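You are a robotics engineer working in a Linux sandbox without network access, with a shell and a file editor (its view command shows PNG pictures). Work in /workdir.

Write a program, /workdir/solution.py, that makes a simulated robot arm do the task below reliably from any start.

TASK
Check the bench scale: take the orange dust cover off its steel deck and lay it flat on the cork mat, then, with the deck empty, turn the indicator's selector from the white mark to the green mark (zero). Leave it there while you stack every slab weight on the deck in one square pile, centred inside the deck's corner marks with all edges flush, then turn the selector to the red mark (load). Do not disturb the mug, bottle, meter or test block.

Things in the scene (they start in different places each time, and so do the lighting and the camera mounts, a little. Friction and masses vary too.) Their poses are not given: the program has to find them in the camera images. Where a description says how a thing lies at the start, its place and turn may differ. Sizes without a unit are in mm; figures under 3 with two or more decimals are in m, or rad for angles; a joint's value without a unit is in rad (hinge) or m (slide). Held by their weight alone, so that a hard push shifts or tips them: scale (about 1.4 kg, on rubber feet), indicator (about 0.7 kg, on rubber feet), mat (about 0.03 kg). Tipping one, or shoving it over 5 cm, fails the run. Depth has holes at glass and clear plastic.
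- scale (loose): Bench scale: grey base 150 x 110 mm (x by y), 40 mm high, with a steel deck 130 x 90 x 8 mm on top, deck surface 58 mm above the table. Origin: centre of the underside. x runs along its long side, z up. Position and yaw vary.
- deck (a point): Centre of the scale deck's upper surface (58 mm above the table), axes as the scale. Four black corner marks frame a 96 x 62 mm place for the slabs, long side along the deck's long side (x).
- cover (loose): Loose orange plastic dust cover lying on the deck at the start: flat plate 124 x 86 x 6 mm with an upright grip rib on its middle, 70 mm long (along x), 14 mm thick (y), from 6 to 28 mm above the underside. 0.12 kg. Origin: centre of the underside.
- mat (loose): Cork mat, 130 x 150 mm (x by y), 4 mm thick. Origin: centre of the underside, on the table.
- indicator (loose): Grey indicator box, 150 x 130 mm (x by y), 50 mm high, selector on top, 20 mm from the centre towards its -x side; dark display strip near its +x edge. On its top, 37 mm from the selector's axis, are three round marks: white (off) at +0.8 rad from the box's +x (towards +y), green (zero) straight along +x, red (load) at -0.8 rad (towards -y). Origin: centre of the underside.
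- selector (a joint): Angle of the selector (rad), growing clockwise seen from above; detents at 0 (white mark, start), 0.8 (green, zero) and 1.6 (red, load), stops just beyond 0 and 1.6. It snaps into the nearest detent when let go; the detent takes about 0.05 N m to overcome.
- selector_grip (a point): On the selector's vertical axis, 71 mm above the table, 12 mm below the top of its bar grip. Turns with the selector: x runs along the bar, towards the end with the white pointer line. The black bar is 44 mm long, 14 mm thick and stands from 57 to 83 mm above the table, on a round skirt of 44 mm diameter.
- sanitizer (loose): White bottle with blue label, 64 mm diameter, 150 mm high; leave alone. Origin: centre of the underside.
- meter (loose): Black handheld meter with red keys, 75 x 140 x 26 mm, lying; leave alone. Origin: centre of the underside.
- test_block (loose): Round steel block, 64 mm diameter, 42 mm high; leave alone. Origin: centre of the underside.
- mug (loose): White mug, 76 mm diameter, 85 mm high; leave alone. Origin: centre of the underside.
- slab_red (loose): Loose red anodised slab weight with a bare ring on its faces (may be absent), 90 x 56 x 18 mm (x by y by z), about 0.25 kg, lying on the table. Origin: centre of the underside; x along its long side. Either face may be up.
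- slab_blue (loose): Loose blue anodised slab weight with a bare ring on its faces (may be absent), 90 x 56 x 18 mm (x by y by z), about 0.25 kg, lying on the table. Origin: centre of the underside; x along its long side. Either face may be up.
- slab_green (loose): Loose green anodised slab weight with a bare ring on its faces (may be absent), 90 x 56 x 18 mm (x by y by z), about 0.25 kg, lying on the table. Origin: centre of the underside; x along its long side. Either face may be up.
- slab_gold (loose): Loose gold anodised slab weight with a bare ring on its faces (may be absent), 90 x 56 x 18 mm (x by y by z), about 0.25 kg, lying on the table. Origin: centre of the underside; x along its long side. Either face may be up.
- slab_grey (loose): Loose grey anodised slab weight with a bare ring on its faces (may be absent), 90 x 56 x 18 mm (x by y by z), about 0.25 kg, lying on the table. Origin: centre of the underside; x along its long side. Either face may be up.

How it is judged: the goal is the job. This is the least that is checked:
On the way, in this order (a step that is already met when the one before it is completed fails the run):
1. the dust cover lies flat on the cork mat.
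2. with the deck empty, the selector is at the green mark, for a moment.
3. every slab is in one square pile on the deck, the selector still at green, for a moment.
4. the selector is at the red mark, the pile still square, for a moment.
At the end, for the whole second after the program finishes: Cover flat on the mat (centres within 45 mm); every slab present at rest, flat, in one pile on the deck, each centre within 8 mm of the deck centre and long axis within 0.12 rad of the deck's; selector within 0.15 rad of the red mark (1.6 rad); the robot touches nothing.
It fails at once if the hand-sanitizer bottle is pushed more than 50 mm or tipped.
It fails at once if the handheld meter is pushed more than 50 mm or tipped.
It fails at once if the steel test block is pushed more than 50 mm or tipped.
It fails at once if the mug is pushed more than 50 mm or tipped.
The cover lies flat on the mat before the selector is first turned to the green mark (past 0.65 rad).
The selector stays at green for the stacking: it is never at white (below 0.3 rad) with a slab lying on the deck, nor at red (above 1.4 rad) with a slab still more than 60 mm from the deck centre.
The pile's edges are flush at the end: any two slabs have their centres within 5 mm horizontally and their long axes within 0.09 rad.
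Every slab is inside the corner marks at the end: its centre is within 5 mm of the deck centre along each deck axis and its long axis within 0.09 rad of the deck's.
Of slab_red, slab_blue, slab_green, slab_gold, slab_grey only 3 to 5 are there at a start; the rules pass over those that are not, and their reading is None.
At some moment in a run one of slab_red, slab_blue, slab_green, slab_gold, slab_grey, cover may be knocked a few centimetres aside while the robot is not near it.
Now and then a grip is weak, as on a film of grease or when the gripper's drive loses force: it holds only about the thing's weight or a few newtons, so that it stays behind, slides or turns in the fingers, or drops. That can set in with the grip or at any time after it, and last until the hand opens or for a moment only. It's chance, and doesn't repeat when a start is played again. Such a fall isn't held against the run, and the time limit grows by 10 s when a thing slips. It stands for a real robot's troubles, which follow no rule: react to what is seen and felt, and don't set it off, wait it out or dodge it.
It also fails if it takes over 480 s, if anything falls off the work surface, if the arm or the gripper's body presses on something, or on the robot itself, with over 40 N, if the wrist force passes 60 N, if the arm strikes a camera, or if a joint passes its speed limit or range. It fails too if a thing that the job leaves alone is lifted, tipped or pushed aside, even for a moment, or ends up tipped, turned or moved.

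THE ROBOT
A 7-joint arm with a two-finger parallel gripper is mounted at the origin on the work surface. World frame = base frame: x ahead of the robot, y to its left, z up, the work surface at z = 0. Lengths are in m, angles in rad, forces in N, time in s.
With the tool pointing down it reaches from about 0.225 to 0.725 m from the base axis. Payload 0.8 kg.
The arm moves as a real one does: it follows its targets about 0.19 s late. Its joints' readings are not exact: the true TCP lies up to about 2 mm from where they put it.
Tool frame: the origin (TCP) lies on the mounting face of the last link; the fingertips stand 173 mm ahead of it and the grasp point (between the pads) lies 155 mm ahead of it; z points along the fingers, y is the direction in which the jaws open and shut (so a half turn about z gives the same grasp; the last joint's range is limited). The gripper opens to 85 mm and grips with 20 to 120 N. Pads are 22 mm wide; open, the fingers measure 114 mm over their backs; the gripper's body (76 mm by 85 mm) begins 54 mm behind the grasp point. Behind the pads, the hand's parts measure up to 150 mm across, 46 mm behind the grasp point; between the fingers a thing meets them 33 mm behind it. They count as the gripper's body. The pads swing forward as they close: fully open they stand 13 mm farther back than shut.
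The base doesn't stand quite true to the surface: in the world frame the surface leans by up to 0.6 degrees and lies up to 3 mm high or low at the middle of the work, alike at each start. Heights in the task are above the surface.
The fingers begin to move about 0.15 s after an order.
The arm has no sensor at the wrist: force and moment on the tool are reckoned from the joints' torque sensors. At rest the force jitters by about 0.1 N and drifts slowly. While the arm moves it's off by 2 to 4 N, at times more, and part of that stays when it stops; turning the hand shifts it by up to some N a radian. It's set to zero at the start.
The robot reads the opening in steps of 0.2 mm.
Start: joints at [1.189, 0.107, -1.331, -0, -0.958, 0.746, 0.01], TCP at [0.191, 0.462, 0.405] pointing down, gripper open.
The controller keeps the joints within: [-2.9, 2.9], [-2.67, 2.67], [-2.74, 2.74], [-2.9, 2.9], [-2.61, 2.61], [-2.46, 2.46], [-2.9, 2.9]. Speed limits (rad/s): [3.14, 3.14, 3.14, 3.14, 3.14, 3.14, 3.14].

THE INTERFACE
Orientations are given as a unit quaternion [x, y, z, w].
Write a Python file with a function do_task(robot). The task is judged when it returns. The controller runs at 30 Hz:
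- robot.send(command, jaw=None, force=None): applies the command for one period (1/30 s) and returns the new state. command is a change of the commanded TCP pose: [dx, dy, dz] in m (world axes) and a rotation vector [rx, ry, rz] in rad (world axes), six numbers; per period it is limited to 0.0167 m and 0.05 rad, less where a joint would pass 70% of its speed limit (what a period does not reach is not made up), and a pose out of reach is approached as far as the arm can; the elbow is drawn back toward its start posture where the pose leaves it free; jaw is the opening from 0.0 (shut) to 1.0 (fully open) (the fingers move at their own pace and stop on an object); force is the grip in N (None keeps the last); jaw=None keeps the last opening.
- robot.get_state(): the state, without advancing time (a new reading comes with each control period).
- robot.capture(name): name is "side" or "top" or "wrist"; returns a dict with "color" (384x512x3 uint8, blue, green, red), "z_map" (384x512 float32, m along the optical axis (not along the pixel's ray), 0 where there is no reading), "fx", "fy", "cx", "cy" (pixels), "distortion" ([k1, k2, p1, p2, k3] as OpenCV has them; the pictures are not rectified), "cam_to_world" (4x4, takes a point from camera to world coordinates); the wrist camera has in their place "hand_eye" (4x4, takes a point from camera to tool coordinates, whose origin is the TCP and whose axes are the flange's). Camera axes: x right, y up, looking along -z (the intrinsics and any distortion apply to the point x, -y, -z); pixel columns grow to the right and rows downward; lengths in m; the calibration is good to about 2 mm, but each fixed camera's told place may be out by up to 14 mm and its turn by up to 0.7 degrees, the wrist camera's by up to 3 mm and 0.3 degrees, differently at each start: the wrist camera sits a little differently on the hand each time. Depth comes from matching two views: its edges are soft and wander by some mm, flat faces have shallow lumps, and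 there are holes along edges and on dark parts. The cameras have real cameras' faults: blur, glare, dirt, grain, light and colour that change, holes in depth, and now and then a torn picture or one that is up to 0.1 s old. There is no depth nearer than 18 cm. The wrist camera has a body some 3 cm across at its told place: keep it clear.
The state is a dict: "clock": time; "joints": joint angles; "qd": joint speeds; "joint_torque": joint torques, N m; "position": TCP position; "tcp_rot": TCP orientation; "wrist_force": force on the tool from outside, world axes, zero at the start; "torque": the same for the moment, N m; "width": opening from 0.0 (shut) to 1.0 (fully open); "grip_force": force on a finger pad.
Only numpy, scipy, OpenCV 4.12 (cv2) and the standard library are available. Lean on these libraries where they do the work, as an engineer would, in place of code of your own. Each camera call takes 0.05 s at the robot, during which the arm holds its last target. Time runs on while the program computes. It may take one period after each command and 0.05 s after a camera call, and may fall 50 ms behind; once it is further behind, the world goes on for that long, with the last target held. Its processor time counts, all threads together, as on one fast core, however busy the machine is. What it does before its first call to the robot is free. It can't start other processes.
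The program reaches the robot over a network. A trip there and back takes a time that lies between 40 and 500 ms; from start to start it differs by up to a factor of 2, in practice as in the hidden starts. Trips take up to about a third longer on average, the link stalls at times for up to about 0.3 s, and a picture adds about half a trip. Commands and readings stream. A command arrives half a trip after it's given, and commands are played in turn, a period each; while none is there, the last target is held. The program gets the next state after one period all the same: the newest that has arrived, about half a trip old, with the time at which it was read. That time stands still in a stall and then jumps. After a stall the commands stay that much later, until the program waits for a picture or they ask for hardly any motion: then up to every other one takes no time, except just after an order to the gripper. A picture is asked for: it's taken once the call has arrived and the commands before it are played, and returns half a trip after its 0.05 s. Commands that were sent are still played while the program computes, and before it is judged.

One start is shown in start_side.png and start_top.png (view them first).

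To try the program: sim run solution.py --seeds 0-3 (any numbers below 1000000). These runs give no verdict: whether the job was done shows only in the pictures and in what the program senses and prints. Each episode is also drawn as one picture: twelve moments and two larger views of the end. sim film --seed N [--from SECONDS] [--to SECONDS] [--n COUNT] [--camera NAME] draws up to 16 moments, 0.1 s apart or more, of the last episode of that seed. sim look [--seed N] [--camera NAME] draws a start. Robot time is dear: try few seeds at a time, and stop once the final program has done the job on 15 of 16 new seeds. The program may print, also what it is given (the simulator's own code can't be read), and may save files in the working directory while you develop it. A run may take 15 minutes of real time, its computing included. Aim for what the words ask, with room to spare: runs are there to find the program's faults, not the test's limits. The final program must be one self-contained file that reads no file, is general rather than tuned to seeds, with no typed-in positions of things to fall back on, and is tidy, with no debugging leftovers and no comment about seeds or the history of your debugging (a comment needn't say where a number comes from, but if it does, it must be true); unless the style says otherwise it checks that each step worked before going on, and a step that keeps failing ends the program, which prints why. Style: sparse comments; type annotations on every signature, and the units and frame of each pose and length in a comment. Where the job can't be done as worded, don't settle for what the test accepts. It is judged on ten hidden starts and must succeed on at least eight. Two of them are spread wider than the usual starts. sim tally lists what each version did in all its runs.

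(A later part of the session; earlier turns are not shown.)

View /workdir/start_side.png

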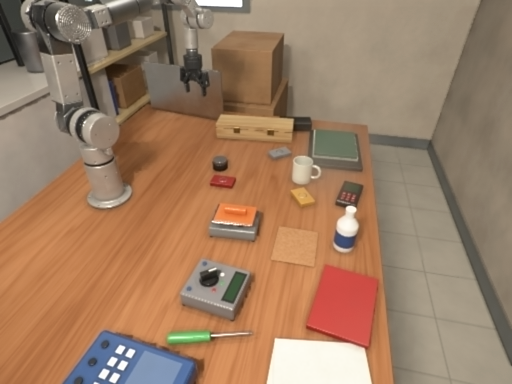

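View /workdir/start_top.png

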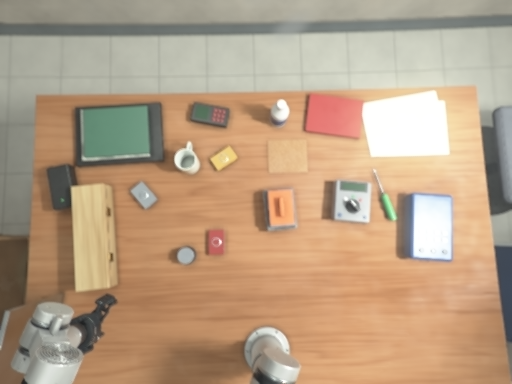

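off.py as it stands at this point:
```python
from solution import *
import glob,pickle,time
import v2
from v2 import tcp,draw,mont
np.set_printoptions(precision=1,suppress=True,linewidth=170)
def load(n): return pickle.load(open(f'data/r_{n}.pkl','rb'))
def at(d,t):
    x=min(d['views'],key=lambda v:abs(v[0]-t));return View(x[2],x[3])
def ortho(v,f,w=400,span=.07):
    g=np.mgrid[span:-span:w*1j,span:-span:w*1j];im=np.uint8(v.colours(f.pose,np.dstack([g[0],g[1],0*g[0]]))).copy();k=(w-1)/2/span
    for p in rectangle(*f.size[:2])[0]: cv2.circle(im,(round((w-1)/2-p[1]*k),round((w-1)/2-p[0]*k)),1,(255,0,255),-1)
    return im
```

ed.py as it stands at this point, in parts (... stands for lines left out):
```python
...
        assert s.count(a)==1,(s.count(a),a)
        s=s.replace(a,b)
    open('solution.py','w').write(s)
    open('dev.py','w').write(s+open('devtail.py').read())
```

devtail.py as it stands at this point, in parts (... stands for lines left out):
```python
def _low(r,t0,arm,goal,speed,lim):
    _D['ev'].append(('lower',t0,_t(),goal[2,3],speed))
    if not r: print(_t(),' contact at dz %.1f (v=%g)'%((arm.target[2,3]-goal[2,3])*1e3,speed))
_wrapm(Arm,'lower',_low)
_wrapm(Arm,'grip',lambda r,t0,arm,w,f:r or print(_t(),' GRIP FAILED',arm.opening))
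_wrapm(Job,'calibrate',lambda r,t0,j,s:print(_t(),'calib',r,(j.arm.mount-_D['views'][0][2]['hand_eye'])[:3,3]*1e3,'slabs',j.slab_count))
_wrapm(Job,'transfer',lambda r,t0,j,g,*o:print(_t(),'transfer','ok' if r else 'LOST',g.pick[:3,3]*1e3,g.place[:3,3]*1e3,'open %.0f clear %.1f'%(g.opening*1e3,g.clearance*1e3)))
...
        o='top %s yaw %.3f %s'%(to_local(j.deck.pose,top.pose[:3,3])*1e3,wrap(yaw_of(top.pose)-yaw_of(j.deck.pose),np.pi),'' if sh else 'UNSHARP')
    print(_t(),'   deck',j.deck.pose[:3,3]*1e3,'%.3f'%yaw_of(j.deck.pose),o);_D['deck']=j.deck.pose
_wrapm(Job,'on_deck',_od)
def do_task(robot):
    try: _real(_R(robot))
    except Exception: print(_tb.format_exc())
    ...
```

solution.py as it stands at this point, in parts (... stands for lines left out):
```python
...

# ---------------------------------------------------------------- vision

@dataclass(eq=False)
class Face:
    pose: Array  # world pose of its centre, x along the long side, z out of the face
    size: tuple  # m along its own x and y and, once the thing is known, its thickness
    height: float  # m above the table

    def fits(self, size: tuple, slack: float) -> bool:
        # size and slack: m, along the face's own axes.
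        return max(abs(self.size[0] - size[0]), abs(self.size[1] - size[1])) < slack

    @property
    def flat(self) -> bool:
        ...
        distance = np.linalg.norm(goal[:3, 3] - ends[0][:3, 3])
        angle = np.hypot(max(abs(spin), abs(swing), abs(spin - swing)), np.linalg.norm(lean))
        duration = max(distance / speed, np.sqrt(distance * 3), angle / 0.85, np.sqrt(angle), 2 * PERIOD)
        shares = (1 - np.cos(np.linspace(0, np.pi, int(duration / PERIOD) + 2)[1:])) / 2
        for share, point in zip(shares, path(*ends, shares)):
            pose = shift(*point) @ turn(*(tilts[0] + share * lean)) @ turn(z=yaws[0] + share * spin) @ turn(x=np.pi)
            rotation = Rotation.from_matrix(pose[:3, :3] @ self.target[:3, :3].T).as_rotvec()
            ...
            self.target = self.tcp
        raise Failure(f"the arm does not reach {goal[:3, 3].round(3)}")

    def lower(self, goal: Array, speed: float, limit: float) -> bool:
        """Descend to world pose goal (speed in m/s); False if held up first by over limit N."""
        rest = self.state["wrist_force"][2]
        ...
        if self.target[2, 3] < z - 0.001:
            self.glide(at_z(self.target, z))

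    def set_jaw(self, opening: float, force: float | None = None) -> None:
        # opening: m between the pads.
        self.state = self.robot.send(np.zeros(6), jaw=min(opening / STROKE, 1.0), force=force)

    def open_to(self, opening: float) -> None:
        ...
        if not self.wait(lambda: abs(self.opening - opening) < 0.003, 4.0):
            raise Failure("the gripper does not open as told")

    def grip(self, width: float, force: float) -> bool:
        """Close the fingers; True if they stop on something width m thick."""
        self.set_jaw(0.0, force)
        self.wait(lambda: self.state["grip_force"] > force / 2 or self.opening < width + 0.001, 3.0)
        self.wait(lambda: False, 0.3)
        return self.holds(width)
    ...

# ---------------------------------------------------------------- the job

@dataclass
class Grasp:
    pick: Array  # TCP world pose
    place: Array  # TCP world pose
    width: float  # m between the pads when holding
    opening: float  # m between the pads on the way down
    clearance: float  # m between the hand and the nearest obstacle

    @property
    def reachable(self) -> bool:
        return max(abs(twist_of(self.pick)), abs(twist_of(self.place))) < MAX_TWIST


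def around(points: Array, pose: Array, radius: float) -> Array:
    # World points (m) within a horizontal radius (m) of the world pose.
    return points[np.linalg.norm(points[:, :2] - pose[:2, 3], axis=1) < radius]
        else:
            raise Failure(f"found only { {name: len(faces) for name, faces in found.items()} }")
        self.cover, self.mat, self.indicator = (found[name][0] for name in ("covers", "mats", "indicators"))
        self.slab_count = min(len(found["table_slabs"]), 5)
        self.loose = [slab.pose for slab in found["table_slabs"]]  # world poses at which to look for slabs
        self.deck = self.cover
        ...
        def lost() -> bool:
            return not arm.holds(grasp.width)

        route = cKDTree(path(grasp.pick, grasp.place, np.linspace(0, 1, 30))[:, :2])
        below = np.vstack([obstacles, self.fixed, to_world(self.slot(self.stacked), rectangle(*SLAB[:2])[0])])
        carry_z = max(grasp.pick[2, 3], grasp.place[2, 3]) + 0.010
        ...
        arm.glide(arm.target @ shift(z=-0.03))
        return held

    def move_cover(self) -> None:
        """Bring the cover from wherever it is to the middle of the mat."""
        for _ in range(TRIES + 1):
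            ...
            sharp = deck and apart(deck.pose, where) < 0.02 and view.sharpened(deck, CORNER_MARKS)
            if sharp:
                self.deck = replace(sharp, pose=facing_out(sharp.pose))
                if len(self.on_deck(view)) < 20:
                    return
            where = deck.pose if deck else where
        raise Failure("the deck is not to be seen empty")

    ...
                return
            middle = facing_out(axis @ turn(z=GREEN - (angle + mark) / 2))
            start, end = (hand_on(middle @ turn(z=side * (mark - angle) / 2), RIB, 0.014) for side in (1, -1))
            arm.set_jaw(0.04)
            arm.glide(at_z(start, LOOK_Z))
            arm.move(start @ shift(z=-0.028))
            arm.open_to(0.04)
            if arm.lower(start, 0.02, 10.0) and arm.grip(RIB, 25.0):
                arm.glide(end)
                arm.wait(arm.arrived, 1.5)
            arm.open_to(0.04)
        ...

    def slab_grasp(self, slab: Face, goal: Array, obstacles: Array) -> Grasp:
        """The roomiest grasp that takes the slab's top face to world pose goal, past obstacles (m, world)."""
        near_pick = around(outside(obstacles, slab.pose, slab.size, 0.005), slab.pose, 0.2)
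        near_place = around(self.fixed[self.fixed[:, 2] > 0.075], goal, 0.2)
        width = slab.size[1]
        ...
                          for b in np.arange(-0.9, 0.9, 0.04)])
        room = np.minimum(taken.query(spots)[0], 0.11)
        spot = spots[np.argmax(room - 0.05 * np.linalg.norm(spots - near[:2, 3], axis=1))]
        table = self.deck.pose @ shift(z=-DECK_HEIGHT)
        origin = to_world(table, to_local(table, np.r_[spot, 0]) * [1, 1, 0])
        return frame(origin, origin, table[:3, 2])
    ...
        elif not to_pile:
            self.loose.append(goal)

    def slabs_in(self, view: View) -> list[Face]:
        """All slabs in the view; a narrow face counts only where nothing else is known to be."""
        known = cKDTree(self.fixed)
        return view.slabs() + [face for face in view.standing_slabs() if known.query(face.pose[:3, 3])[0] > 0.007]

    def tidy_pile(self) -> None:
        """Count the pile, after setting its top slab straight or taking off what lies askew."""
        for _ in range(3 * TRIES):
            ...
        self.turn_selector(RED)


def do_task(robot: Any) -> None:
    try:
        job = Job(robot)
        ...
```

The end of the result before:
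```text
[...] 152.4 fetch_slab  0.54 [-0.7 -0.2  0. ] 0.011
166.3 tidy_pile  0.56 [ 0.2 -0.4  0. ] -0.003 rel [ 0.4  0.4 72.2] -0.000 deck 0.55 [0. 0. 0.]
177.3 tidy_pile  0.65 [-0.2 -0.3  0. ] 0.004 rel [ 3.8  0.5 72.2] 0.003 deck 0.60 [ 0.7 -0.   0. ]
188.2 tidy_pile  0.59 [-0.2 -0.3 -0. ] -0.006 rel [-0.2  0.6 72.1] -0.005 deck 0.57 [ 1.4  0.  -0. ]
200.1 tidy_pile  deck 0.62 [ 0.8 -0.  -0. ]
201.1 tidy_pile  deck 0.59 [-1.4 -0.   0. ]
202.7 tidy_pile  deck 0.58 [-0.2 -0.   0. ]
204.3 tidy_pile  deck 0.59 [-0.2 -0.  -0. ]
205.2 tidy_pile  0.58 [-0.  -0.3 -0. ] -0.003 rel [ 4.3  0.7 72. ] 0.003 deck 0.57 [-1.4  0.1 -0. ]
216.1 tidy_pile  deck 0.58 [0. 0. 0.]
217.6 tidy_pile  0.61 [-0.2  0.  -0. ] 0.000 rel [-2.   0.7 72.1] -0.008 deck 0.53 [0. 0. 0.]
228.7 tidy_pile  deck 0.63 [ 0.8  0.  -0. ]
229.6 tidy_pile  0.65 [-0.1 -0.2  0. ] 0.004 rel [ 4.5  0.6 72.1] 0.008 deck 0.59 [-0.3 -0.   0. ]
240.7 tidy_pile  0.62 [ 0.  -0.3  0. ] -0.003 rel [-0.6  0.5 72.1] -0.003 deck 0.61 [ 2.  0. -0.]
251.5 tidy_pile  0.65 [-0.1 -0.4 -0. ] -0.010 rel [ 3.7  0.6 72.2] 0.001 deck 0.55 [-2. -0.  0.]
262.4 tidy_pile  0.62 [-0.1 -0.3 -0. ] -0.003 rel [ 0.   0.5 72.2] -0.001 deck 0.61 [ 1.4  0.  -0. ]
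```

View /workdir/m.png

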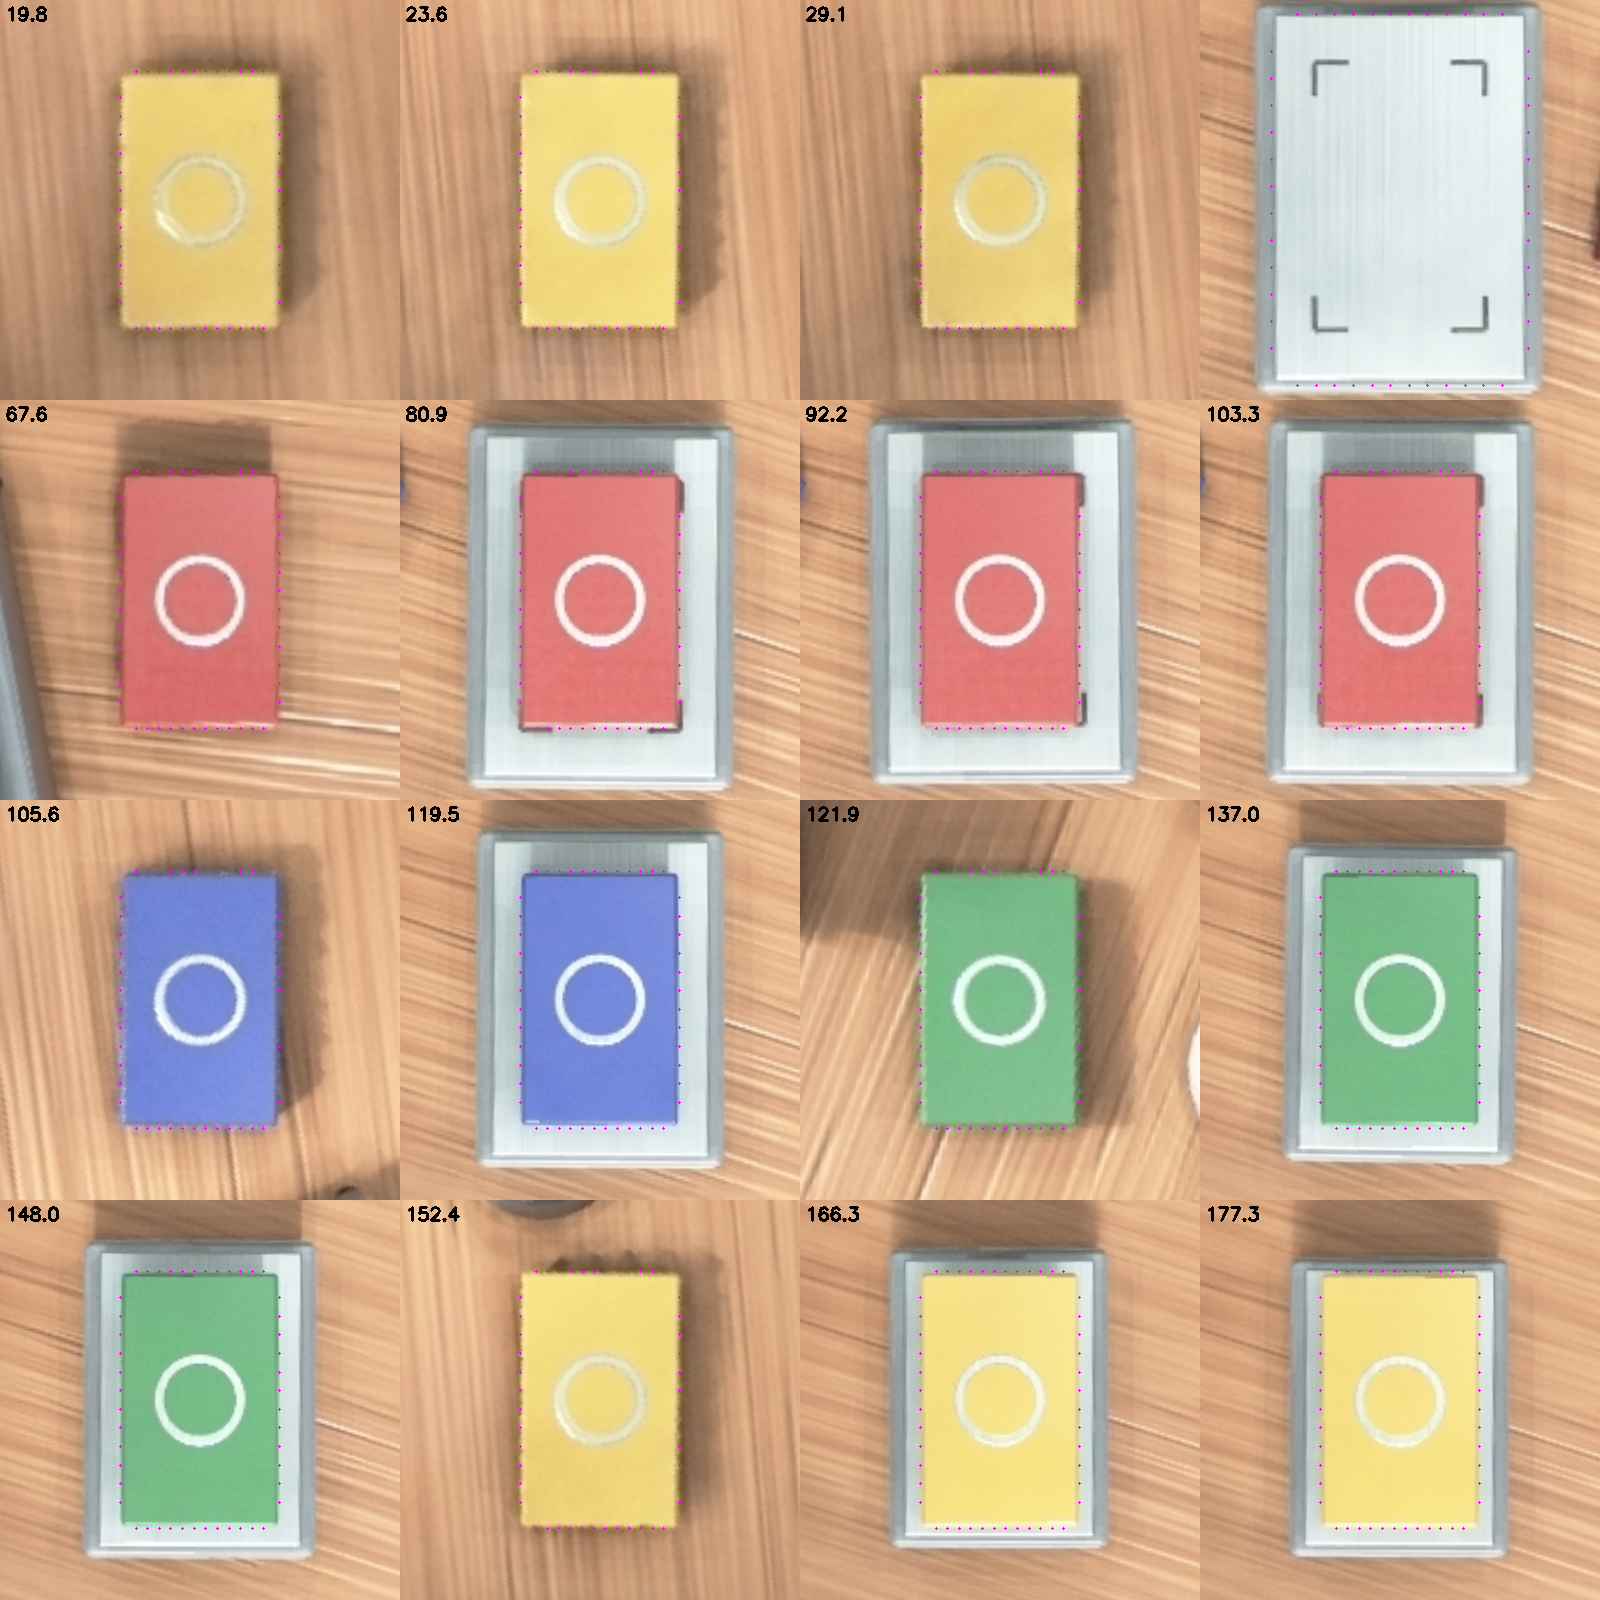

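```bash
cd /workdir; python3 - <<'E'
from ed import rep
s=open('solution.py').read()
def between(a,b): return s[s.index(a):s.index(b)]
rep(
'''        shares = (1 - np.cos(np.linspace(0, np.pi, int(duration / PERIOD) + 2)[1:])) / 2
''','''        shares = np.linspace(0, 1, int(duration / PERIOD) + 2)[1:]
        if speed > 0.03:
            shares = (1 - np.cos(np.pi * shares)) / 2
''',
between('    def lower(','    def rise('),'''    def feel(self, goal: Array, speed: float, limit: float) -> bool:
        """Creep to world pose goal at speed (m/s); False if something resists with over limit N."""
        way = goal[:3, 3] - self.target[:3, 3]
        way /= np.linalg.norm(way)
        for _ in range(TRIES):
            rest = self.state["wrist_force"]
            done = self.glide(goal, speed, lambda: (rest - self.state["wrist_force"]) @ way > limit)
            # The force reading drifts, so it is a contact only if the arm is held back too.
            self.wait(self.arrived, 1.5)
            if (self.target - self.tcp)[:3, 3] @ way > 0.0015:
                self.glide(self.tcp)
                self.wait(self.arrived, 1.0)
                return False
            if done:
                return True
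        return False

    def approach(self, pose: Array, opening: float) -> None:
        """Pass over world pose and come down to it with the pads opening m apart."""
        self.set_jaw(opening)
        self.glide(at_z(pose, self.target[2, 3]))
        self.open_to(opening)
        self.move(pose)

''',
between('        route = cKDTree(','    def move_cover('),'''        carry_z = max(grasp.pick[2, 3], grasp.place[2, 3]) + 0.008  # m, world z of the TCP
        if apart(grasp.pick, grasp.place) > 0.02:
            route = cKDTree(path(grasp.pick, grasp.place, np.linspace(0, 1, 30))[:, :2])
            pile = to_world(self.slot(self.stacked), rectangle(*SLAB[:2])[0])
            below = np.vstack([obstacles, self.fixed, pile])
            carry_z = max(carry_z + 0.012, below[route.query(below[:, :2])[0] < 0.09, 2].max(initial=0.02) + 0.2)

        arm.approach(grasp.pick @ shift(z=-0.02), grasp.opening)
        held = (arm.feel(grasp.pick, 0.012, 8.0) and arm.grip(grasp.width)
                and arm.glide(at_z(grasp.pick, carry_z), 0.12, lost)
                and arm.glide(at_z(grasp.place, carry_z), 0.2, lost))
        if held:
            arm.move(at_z(grasp.place, min(carry_z, grasp.place[2, 3] + 0.02)), 0.1)
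            held = not lost()
        if held:
            arm.feel(grasp.place, 0.008, 5.0)
        arm.open_to(min(max(grasp.opening, arm.opening + 0.006), STROKE))
        arm.glide(arm.target @ shift(z=-0.03))
        return held

''',
'def grip(self, width: float, force: float)','def grip(self, width: float)',
'self.set_jaw(0.0, force)','self.set_jaw(0.0)',
'> force / 2','> GRIP_FORCE / 2',
'def set_jaw(self, opening: float, force: float | None = None)','def set_jaw(self, opening: float)',
'force=force','force=GRIP_FORCE',
'TRIES = 5','GRIP_FORCE = 28.0  # N\nTRIES = 5',
between('            arm.set_jaw(0.04)','                arm.glide(end)'),'''            arm.approach(start @ shift(z=-0.025), 0.04)
            if arm.feel(start, 0.012, 8.0) and arm.grip(RIB):
''',
'''                if len(self.on_deck(view)) < 20:
''','''                if len(self.on_deck(view)) < 20:
                    self.fixed = np.vstack([self.fixed, around(view.raised(), self.deck.pose, DECK[0] / 2)])
''',
'around(outside(obstacles, slab.pose, slab.size, 0.005), slab.pose, 0.2)','around(obstacles, slab.pose, 0.15)',
between('        table = self.deck.pose @ shift(z=-DECK_HEIGHT)','    def slabs_in('),'''        return self.on_table(shift(*spot) @ turn(z=np.arctan2(spot[1], spot[0])))

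    def on_table(self, pose: Array) -> Array:
        # The world pose laid flat on the table top below it.
        table = self.deck.pose @ shift(z=-DECK_HEIGHT)
        return frame(to_world(table, to_local(table, pose[:3, 3]) * [1, 1, 0]), pose[:3, 0], table[:3, 2])

    def push_free(self, slab: Face, obstacles: Array) -> None:
        """Slide a slab that the fingers can't get round away from obstacles (m, world frame)."""
        base = self.on_table(slab.pose)
        obstacles = around(obstacles, base, 0.25)
        half = np.divide(slab.size, 2)
        corners = to_world(slab.pose, np.array(list(product((-1, 1), (-1, 1), (-2, 0)))) * half)
        quarters = np.arange(4) * np.pi / 2
        for length, heading, spin in product(np.arange(0.03, 0.16, 0.02), quarters, quarters):  # m, rad, rad
            track = base @ turn(z=heading)
            behind = to_local(track, corners)[:, 0].min() - 0.014  # m along the track, shut fingers touching
            hands = [hand_on(track @ shift(behind + run) @ turn(z=spin), 0.0, max(slab.height - 1.5 * half[2], 0.005))
                     for run in np.linspace(-0.006, length, 8)]
            slides = [shift(*track[:3, 0] * run) for run in np.linspace(0, length, 5)]
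            if (max(abs(twist_of(hand)) for hand in hands) < MAX_TWIST
                    and all(len(obstacles) - len(outside(obstacles, slide @ slab.pose, slab.size, -0.003)) < 5
                            for slide in slides)
                    and hand_clearance(hand_on(slides[-1] @ base, SLAB[1], 0.004), SLAB[1] + 0.012, obstacles) > 0.004
                    and all(hand_clearance(hand, 0.0, obstacles) > 0.002 for hand in hands)):
                self.arm.approach(hands[0] @ shift(z=-0.02), 0.0)
                if self.arm.feel(hands[0], 0.012, 8.0):
                    self.arm.feel(hands[-1], 0.02, 7.0)
                self.arm.glide(shift(*track[:3, 0] * -0.005) @ self.arm.target)
                self.arm.move(at_z(self.arm.target, LOOK_Z))
                self.loose.append(slides[-1] @ base)
                return
        raise Failure("there is no room to grip a slab or to push it free")

    def move_slab(self, view: View, slab: Face, level: int | None) -> None:
        """Put the slab on the pile at this level or, if None or if it isn't flat, on the table."""
        slab = view.sharpened(slab) or slab
        obstacles = outside(self.obstacles(view), slab.pose, slab.size, 0.005)
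        to_pile = level is not None and slab.flat and slab.size == SLAB
        if to_pile:
            goal = self.slot(level)
        else:
            # A slab on its edge is set down leaning past its balance, so that it falls flat.
            lean = 0.0 if slab.size == SLAB else 0.6  # rad
            foot = shift(z=np.sin(lean) * slab.size[1] / 2) @ turn(x=lean)
            goal = self.free_spot(slab.pose, obstacles) @ foot @ shift(z=slab.size[2])
        span = np.arange(-0.07, 0.07, 0.005)
        table = to_world(self.on_table(slab.pose), grid(span, span))
        grasp = self.slab_grasp(slab, goal, obstacles if slab.flat else np.vstack([obstacles, table]))
        if grasp.clearance < 0.001:
            self.push_free(slab, obstacles)
        elif not self.transfer(grasp, obstacles):
            self.loose.append(self.arm.tcp)
        elif not to_pile:
            self.loose.append(goal)

''',
between('    def tidy_pile(','def do_task('),'''    def inspect_pile(self) -> Pile:
        z = max(LOOK_Z, self.slot(self.stacked + 1)[2, 3] + 0.28)  # m, world z that keeps the top in depth range
        for attempt in range(3):
            view = self.arm.look(self.deck.pose, yaw_of(self.deck.pose), z + 0.02 * attempt)
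            if self.stacked < 3:  # a taller pile hides the deck's ends
                self.deck = view.sharpened(self.deck) or self.deck
            load = self.on_deck(view)
            if len(load) < 20:
                return Pile(view, None, 0, None, True)
            tops = [slab for slab in self.slabs_in(view)
                    if apart(slab.pose, self.deck.pose) < 0.07 and slab.height > DECK_HEIGHT + 0.005]
            if tops:
                break
        else:
            return Pile(view, None, 0, shift(*load.mean(0)), False)
        top = max(tops, key=lambda slab: slab.height)
        top = view.sharpened(top) or top
        level = round((top.height - DECK_HEIGHT) / SLAB[2])
        strays = outside(outside(load, top.pose, top.size, 0.005), self.slot(level), (*SLAB[:2], 0.2), 0.006)
        stray = shift(*strays.mean(0)) if len(strays) > 15 else None
        square = (stray is None and top.flat and top.size == SLAB and level <= self.stacked + 1
                  and apart(top.pose, self.slot(level)) < 0.002
                  and abs(wrap(yaw_of(top.pose) - yaw_of(self.deck.pose), np.pi)) < 0.035)
        return Pile(view, top, level, stray, square)

    def tidy_pile(self) -> None:
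        """Count the pile, after setting its top slab straight or taking off what lies askew."""
        for _ in range(2 * TRIES):
            pile = self.inspect_pile()
            if pile.square:
                self.stacked = pile.level
                return
            if pile.stray is not None and self.fetch_slab(pile.stray, 0.07, None):
                continue
            if pile.top:
                sound = pile.stray is None and 1 <= pile.level <= self.stacked + 1
                self.stacked = int(np.clip(pile.level - 1, 0, self.stacked))
                self.move_slab(pile.view, pile.top, pile.level if sound else None)
        raise Failure("the pile cannot be made square")

    def off_pile(self, view: View) -> list[Face]:
        return [slab for slab in self.slabs_in(view) if apart(slab.pose, self.deck.pose) > 0.03]

    def fetch_slab(self, where: Array, within: float, level: int | None) -> bool:
        """Find a slab within so many m of world pose where and move it as move_slab does."""
        for _ in range(3):
            view = self.arm.look(where)
            slab = nearest(self.off_pile(view), where, within)
            if slab is None:
                return False
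            if apart(slab.pose, where) < 0.02:
                self.loose = [pose for pose in self.loose if apart(pose, slab.pose) > 0.04]
                self.move_slab(view, slab, level)
                return True
            where = slab.pose
        return False

    def stack_slabs(self) -> None:
        """Stack slabs until none is left anywhere on the table."""
        self.loose.sort(key=lambda pose: -apart(pose, self.deck.pose))
        sweeps = 0
        for _ in range(TRIES * self.slab_count):
            if self.stacked == MOST_SLABS:
                return
            if self.loose:
                if self.fetch_slab(self.loose.pop(), 0.2, self.stacked + 1):
                    self.tidy_pile()
            elif sweeps < TRIES:
                self.loose = [slab.pose for slab in best_seen(self.sweep(0.12 - 0.08 * sweeps), self.off_pile)]
                sweeps += 1
                if not self.loose and self.stacked >= self.slab_count:
                    return
        raise Failure(f"{self.stacked} of {self.slab_count} slabs are stacked and no other can be fetched")

    def run(self) -> None:
        self.move_cover()
        self.find_empty_deck()
        selector = WHITE
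        for _ in range(3):
            if selector != GREEN:
                self.turn_selector(selector := GREEN)
            if self.stacked:
                self.tidy_pile()
            self.stack_slabs()
            count = self.stacked
            self.move_cover()
            if self.pile_stands(count):
                self.turn_selector(selector := RED)
                self.move_cover()
                if self.pile_stands(count):
                    return
        raise Failure("the pile does not stay square")

    def pile_stands(self, count: int) -> bool:
        return any(pile.square and pile.level == count for pile in (self.inspect_pile() for _ in range(2)))


''',
'min(len(found["table_slabs"]), 5)','min(len(found["table_slabs"]), MOST_SLABS)',
'>= 3:\n','>= FEWEST_SLABS:\n',
'\nPERIOD =','FEWEST_SLABS, MOST_SLABS = 3, 5\n\nPERIOD =',
'def around(','''@dataclass
class Pile:
    view: View
    top: Face | None
    level: int
    stray: Array | None  # world pose of whatever sticks out of the pile or lies beside it
    square: bool


def around(''')
t=open('devtail.py').read().replace("Arm,'lower'","Arm,'feel'").replace("lambda r,t0,arm,w,f:","lambda r,t0,arm,w:").replace("def do_task(robot):","_wrapm(Job,'push_free',lambda r,t0,j,s,o:print(_t(),'PUSH',s.pose[:3,3]*1e3,j.loose[-1][:3,3]*1e3))\n_wrapm(Job,'sweep',lambda r,t0,j,o:print(_t(),'sweep'))\ndef do_task(robot):")
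open('devtail.py','w').write(t);rep()
E
sim run dev.py --seeds 2-4
```

```text
seed 2: ran (220.71 s, 5.03 s of it while the program computed)
  peaks (forces smoothed over 0.04 s; joint_speed as a share of its limit): {'wrist_N': 5.86, 'joint_speed': 0.42}
  printed:
    19.5 sweep
    28.7 calib True [ 1.8 -0.8  0. ] slabs 4
    32.7 cover to mat 211.1 h 64.0
    45.9 transfer ok [511.1 -24.1 241.3] [ 528.7 -234.   186.3] open 40 clear 32.4
    49.0 cover to mat 2.1 h 9.7
    51.4    deck [511.4 -22.3  57.3] -0.291 
    54.5 selector 0.02 [ 510.8 -433.8   46.8] -0.035
    66.8 selector 0.80 [ 510.9 -433.4   46.8] -0.028
    84.3 transfer ok [709.5 -47.1 173.3] [511.1 -24.1 230.4] open 74 clear 18.1
    86.2    deck [511.5 -22.   57.3] -0.291 top [-0.2  0.3 18.2] yaw 0.003 
    97.8 transfer LOST [670.9 112.5 174.2] [487.  -16.8 248.4] open 68 clear 6.3
    100.3    deck [511.6 -22.3  57.3] -0.297 top [-0.6  0.2 18.1] yaw 0.008 
    118.6 transfer ok [668.  111.5 174.1] [487.1 -16.9 248.4] open 74 clear 7.1
    120.3    deck [511.6 -22.1  57.3] -0.293 top [ 0.3  0.2 36.2] yaw 0.006 
    136.3 transfer ok [595.1 210.1 174.5] [511.2 -24.3 266.4] open 74 clear 58.7
    138.2    deck [511.4 -22.   57.3] -0.293 top [ 0.8  0.3 54.1] yaw -0.007 
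    156.4 transfer ok [492.8 391.  175.5] [511.  -24.4 284.4] open 74 clear 1000.0
    158.1    deck [511.4 -22.   57.3] -0.293 top [-1.1  0.4 72.2] yaw -0.001 
    176.1 sweep
    181.6 cover to mat 44.0 h 9.7
    194.1 transfer ok [ 501.7 -199.8  185.7] [ 528.7 -234.   186.3] open 40 clear 82.7
    197.3 cover to mat 1.2 h 9.4
    199.8    deck [511.4 -22.   57.3] -0.293 top [-0.9  0.5 72.2] yaw -0.002 
    202.9 selector 0.80 [ 510.9 -433.5   46.7] -0.026
    213.9 selector 1.60 [ 511.  -433.    46.7] -0.036
    216.2 cover to mat 0.9 h 9.5
    218.5    deck [511.4 -22.   57.3] -0.293 top [-0.9  0.5 71.9] yaw -0.000 
    Done: cover on the mat, 4 slabs stacked, selector at red.
    data/r_6817.pkl
seed 3: ran (257.08 s, 4.98 s of it while the program computed)
  peaks (forces smoothed over 0.04 s; joint_speed as a share of its limit): {'wrist_N': 19.04, 'joint_speed': 0.43}
  printed:
    20.9 sweep
    30.5 calib True [-0.8 -1.   0. ] slabs 4
    34.5 cover to mat 203.4 h 64.4
    48.8 transfer ok [451.6 -10.8 240.7] [ 552.2 -188.   184.9] open 40 clear 33.0
    73.5 sweep
    76.9 cover to mat 72.5 h 9.8
    91.2 transfer ok [ 532.1 -118.   185.7] [ 552.2 -188.   184.9] open 40 clear 41.3
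    94.5 cover to mat 0.7 h 9.5
    97.0    deck [451.8  -7.7  57. ] 0.317 
    100.2 selector 0.02 [ 544.6 -423.2   46.5] 0.133
    113.4 selector 0.80 [ 544.1 -422.7   46.5] 0.141
    132.4 transfer ok [577.4 106.7 173.1] [451.4  -9.6 230.1] open 74 clear 22.8
    134.5    deck [451.6  -7.6  57. ] 0.319 top [-0.5  0.4 18.1] yaw 0.001 
    152.5 transfer ok [481.7 289.6 174. ] [451.2  -9.7 248.1] open 74 clear 50.9
    154.4    deck [451.7  -7.6  57. ] 0.319 top [-0.3  0.6 36.1] yaw 0.002 
    172.7  contact at dz 6.0 (v=0.008)
    173.7 transfer ok [352.2 377.1 174.2] [451.3  -9.8 266.1] open 74 clear 57.7
    175.6    deck [451.9  -7.5  57. ] 0.319 top [ 4.1 -0.6 54.2] yaw -0.003 
    185.4 transfer ok [455.5  -9.1 266.3] [451.4  -9.8 266.1] open 74 clear 34.3
    187.3    deck [451.9  -7.5  57. ] 0.319 top [ 0.   0.5 54.3] yaw 0.002 
    206.1 transfer ok [571.7 413.1 175.4] [451.4 -10.  284.1] open 74 clear 67.8
    207.8    deck [451.9  -7.5  57. ] 0.319 top [ 1.3  0.6 72.2] yaw -0.002 
    227.7 sweep
    231.7 cover to mat 2.0 h 9.5
    234.2    deck [451.9  -7.5  57. ] 0.319 top [ 1.4  0.8 72.1] yaw -0.003 
    237.6 selector 0.80 [ 544.1 -422.8   46.5] 0.136
    249.5 selector 1.62 [ 544.1 -422.4   46.6] 0.141
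    252.2 cover to mat 2.4 h 9.6
    254.7    deck [451.9  -7.5  57. ] 0.319 top [ 1.4  0.5 72.1] yaw -0.003 
    Done: cover on the mat, 4 slabs stacked, selector at red.
    data/r_77670.pkl
seed 4: ran (188.53 s, 4.32 s of it while the program computed)
  peaks (forces smoothed over 0.04 s; joint_speed as a share of its limit): {'wrist_N': 10.08, 'joint_speed': 0.43}
  printed:
    18.3 sweep
    27.2 calib True [-1.1 -0.5 -0. ] slabs 4
    30.7 cover to mat 224.8 h 64.0
    43.7 transfer ok [521.5 -90.5 238.3] [ 651.4 -274.2  183.2] open 40 clear 33.3
    46.6 cover to mat 3.1 h 9.4
    48.9    deck [523.2 -88.9  54.8] -0.079 
    51.2 selector 0.00 [ 412.6 -329.6   44.6] -0.604
    61.8 selector 0.80 [ 412.7 -329.2   44.7] -0.609
    77.1 transfer ok [564.1 113.6 171.1] [522.8 -90.8 227.9] open 74 clear 27.6
    79.0    deck [523.7 -89.   54.8] -0.083 top [-0.1  0.3 17.8] yaw -0.003 
    94.6  contact at dz 3.4 (v=0.008)
    95.5 transfer ok [561.2 223.  172.1] [523.2 -91.1 245.9] open 74 clear 30.2
    97.3    deck [523.3 -89.   54.8] -0.083 top [ 2.5  0.  35.9] yaw 0.002 
    105.9 transfer ok [525.4 -91.2 245.8] [522.8 -91.1 245.9] open 74 clear 18.8
    107.7    deck [523.  -88.9  54.8] -0.081 top [ 0.5  0.3 35.9] yaw -0.000 
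    124.4 transfer ok [498.  324.9 172.6] [522.4 -91.2 263.9] open 74 clear 58.5
    126.1    deck [523.2 -88.8  54.8] -0.081 top [ 0.   0.3 53.9] yaw 0.002 
    144.0 transfer ok [541.5 439.6 173.4] [522.6 -91.2 281.9] open 74 clear 36.7
    145.7    deck [523.2 -88.8  54.8] -0.081 top [ 0.3  0.4 71.8] yaw 0.002 
    162.8 sweep
    166.8 cover to mat 1.2 h 9.4
    169.0    deck [523.2 -88.8  54.8] -0.081 top [ 0.5  0.5 71.8] yaw 0.001 
    171.3 selector 0.80 [ 412.7 -329.6   44.6] -0.601
    182.0 selector 1.60 [ 412.8 -329.2   44.6] -0.603
    184.2 cover to mat 1.4 h 9.5
    186.5    deck [523.2 -88.8  54.8] -0.081 top [ 0.4  0.5 71.8] yaw 0.000 
    Done: cover on the mat, 4 slabs stacked, selector at red.
    data/r_20984.pkl
seed 2 drawn, picture: /workdir/pics/film_8_2.png
seed 3 drawn, picture: /workdir/pics/film_8_3.png
seed 4 drawn, picture: /workdir/pics/film_8_4.png
3 run
```

View /workdir/pics/film_8_3.png

```bash
cd /workdir; python3 - <<'E'
from off import *
ims=[]
for n,ts in((77670,(52,53,76.9,94.5,231.7)),(6817,(179.5,181.6,197.3,216.2))):
  d=load(n)
  for t in ts:
    v=at(d,t);ims.append(draw(v,v.faces));print(t,len(v.covers()))
mont(ims,3)
E
```

View /workdir/m.png

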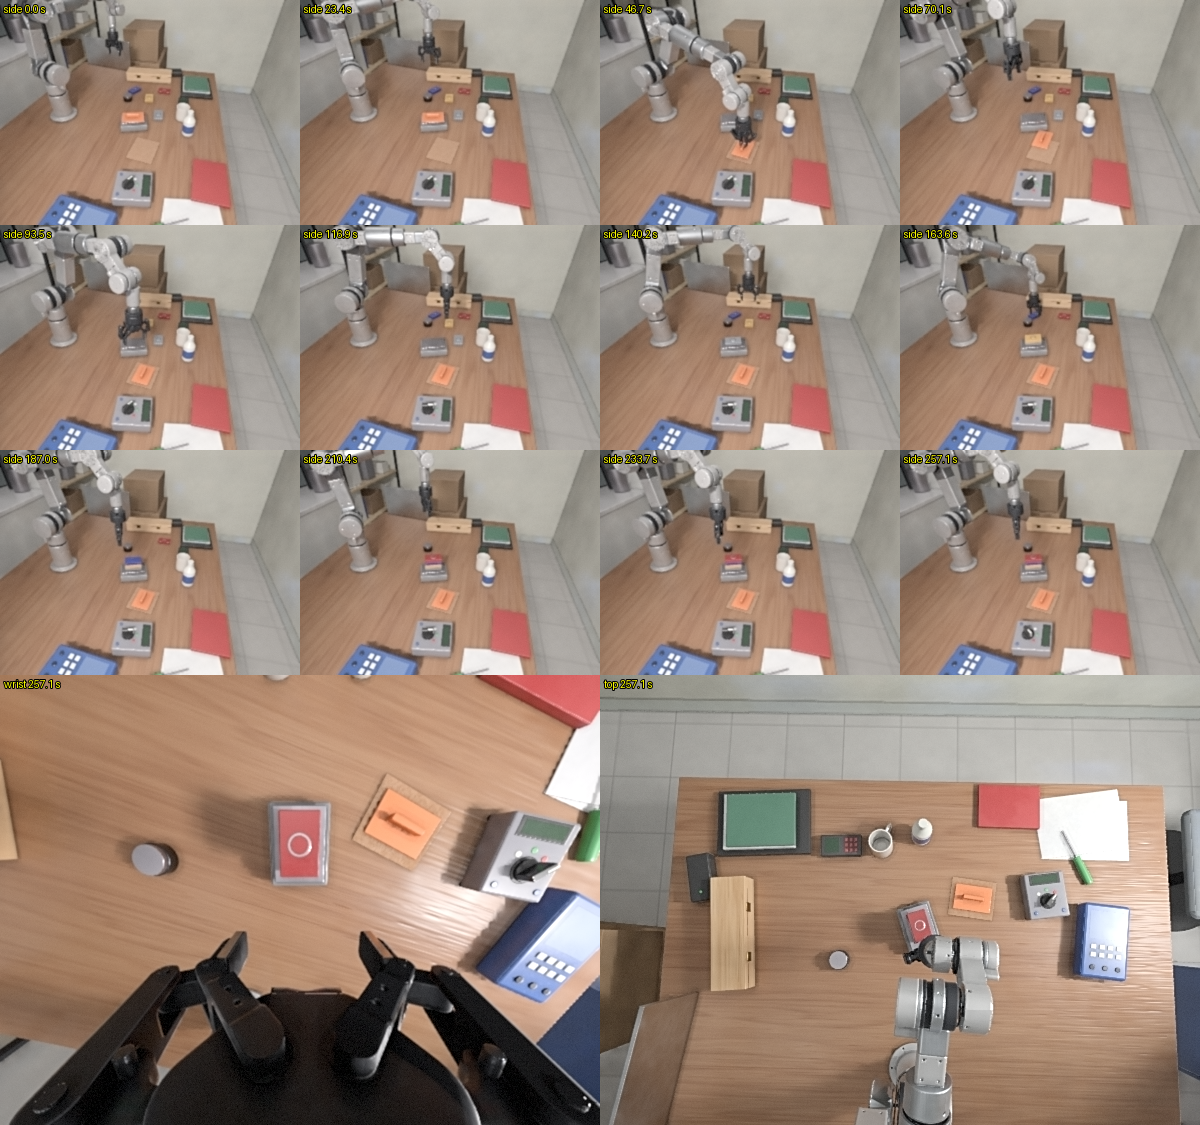

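```text
Traceback (most recent call last):
  File "<stdin>", line 6, in <module>
  File "/workdir/v2.py", line 15, in draw
    cv2.putText(im,f"{a*2e3:.0f}x{b*2e3:.0f}h{f.height*1e3:.0f}{f.colour[:4]}",tuple(map(int,p.mean(0)-[40,0])),0,.38,(0,0,0),1,cv2.LINE_AA)
                                                                ^^^^^^^^
AttributeError: 'Face' object has no attribute 'colour'
```

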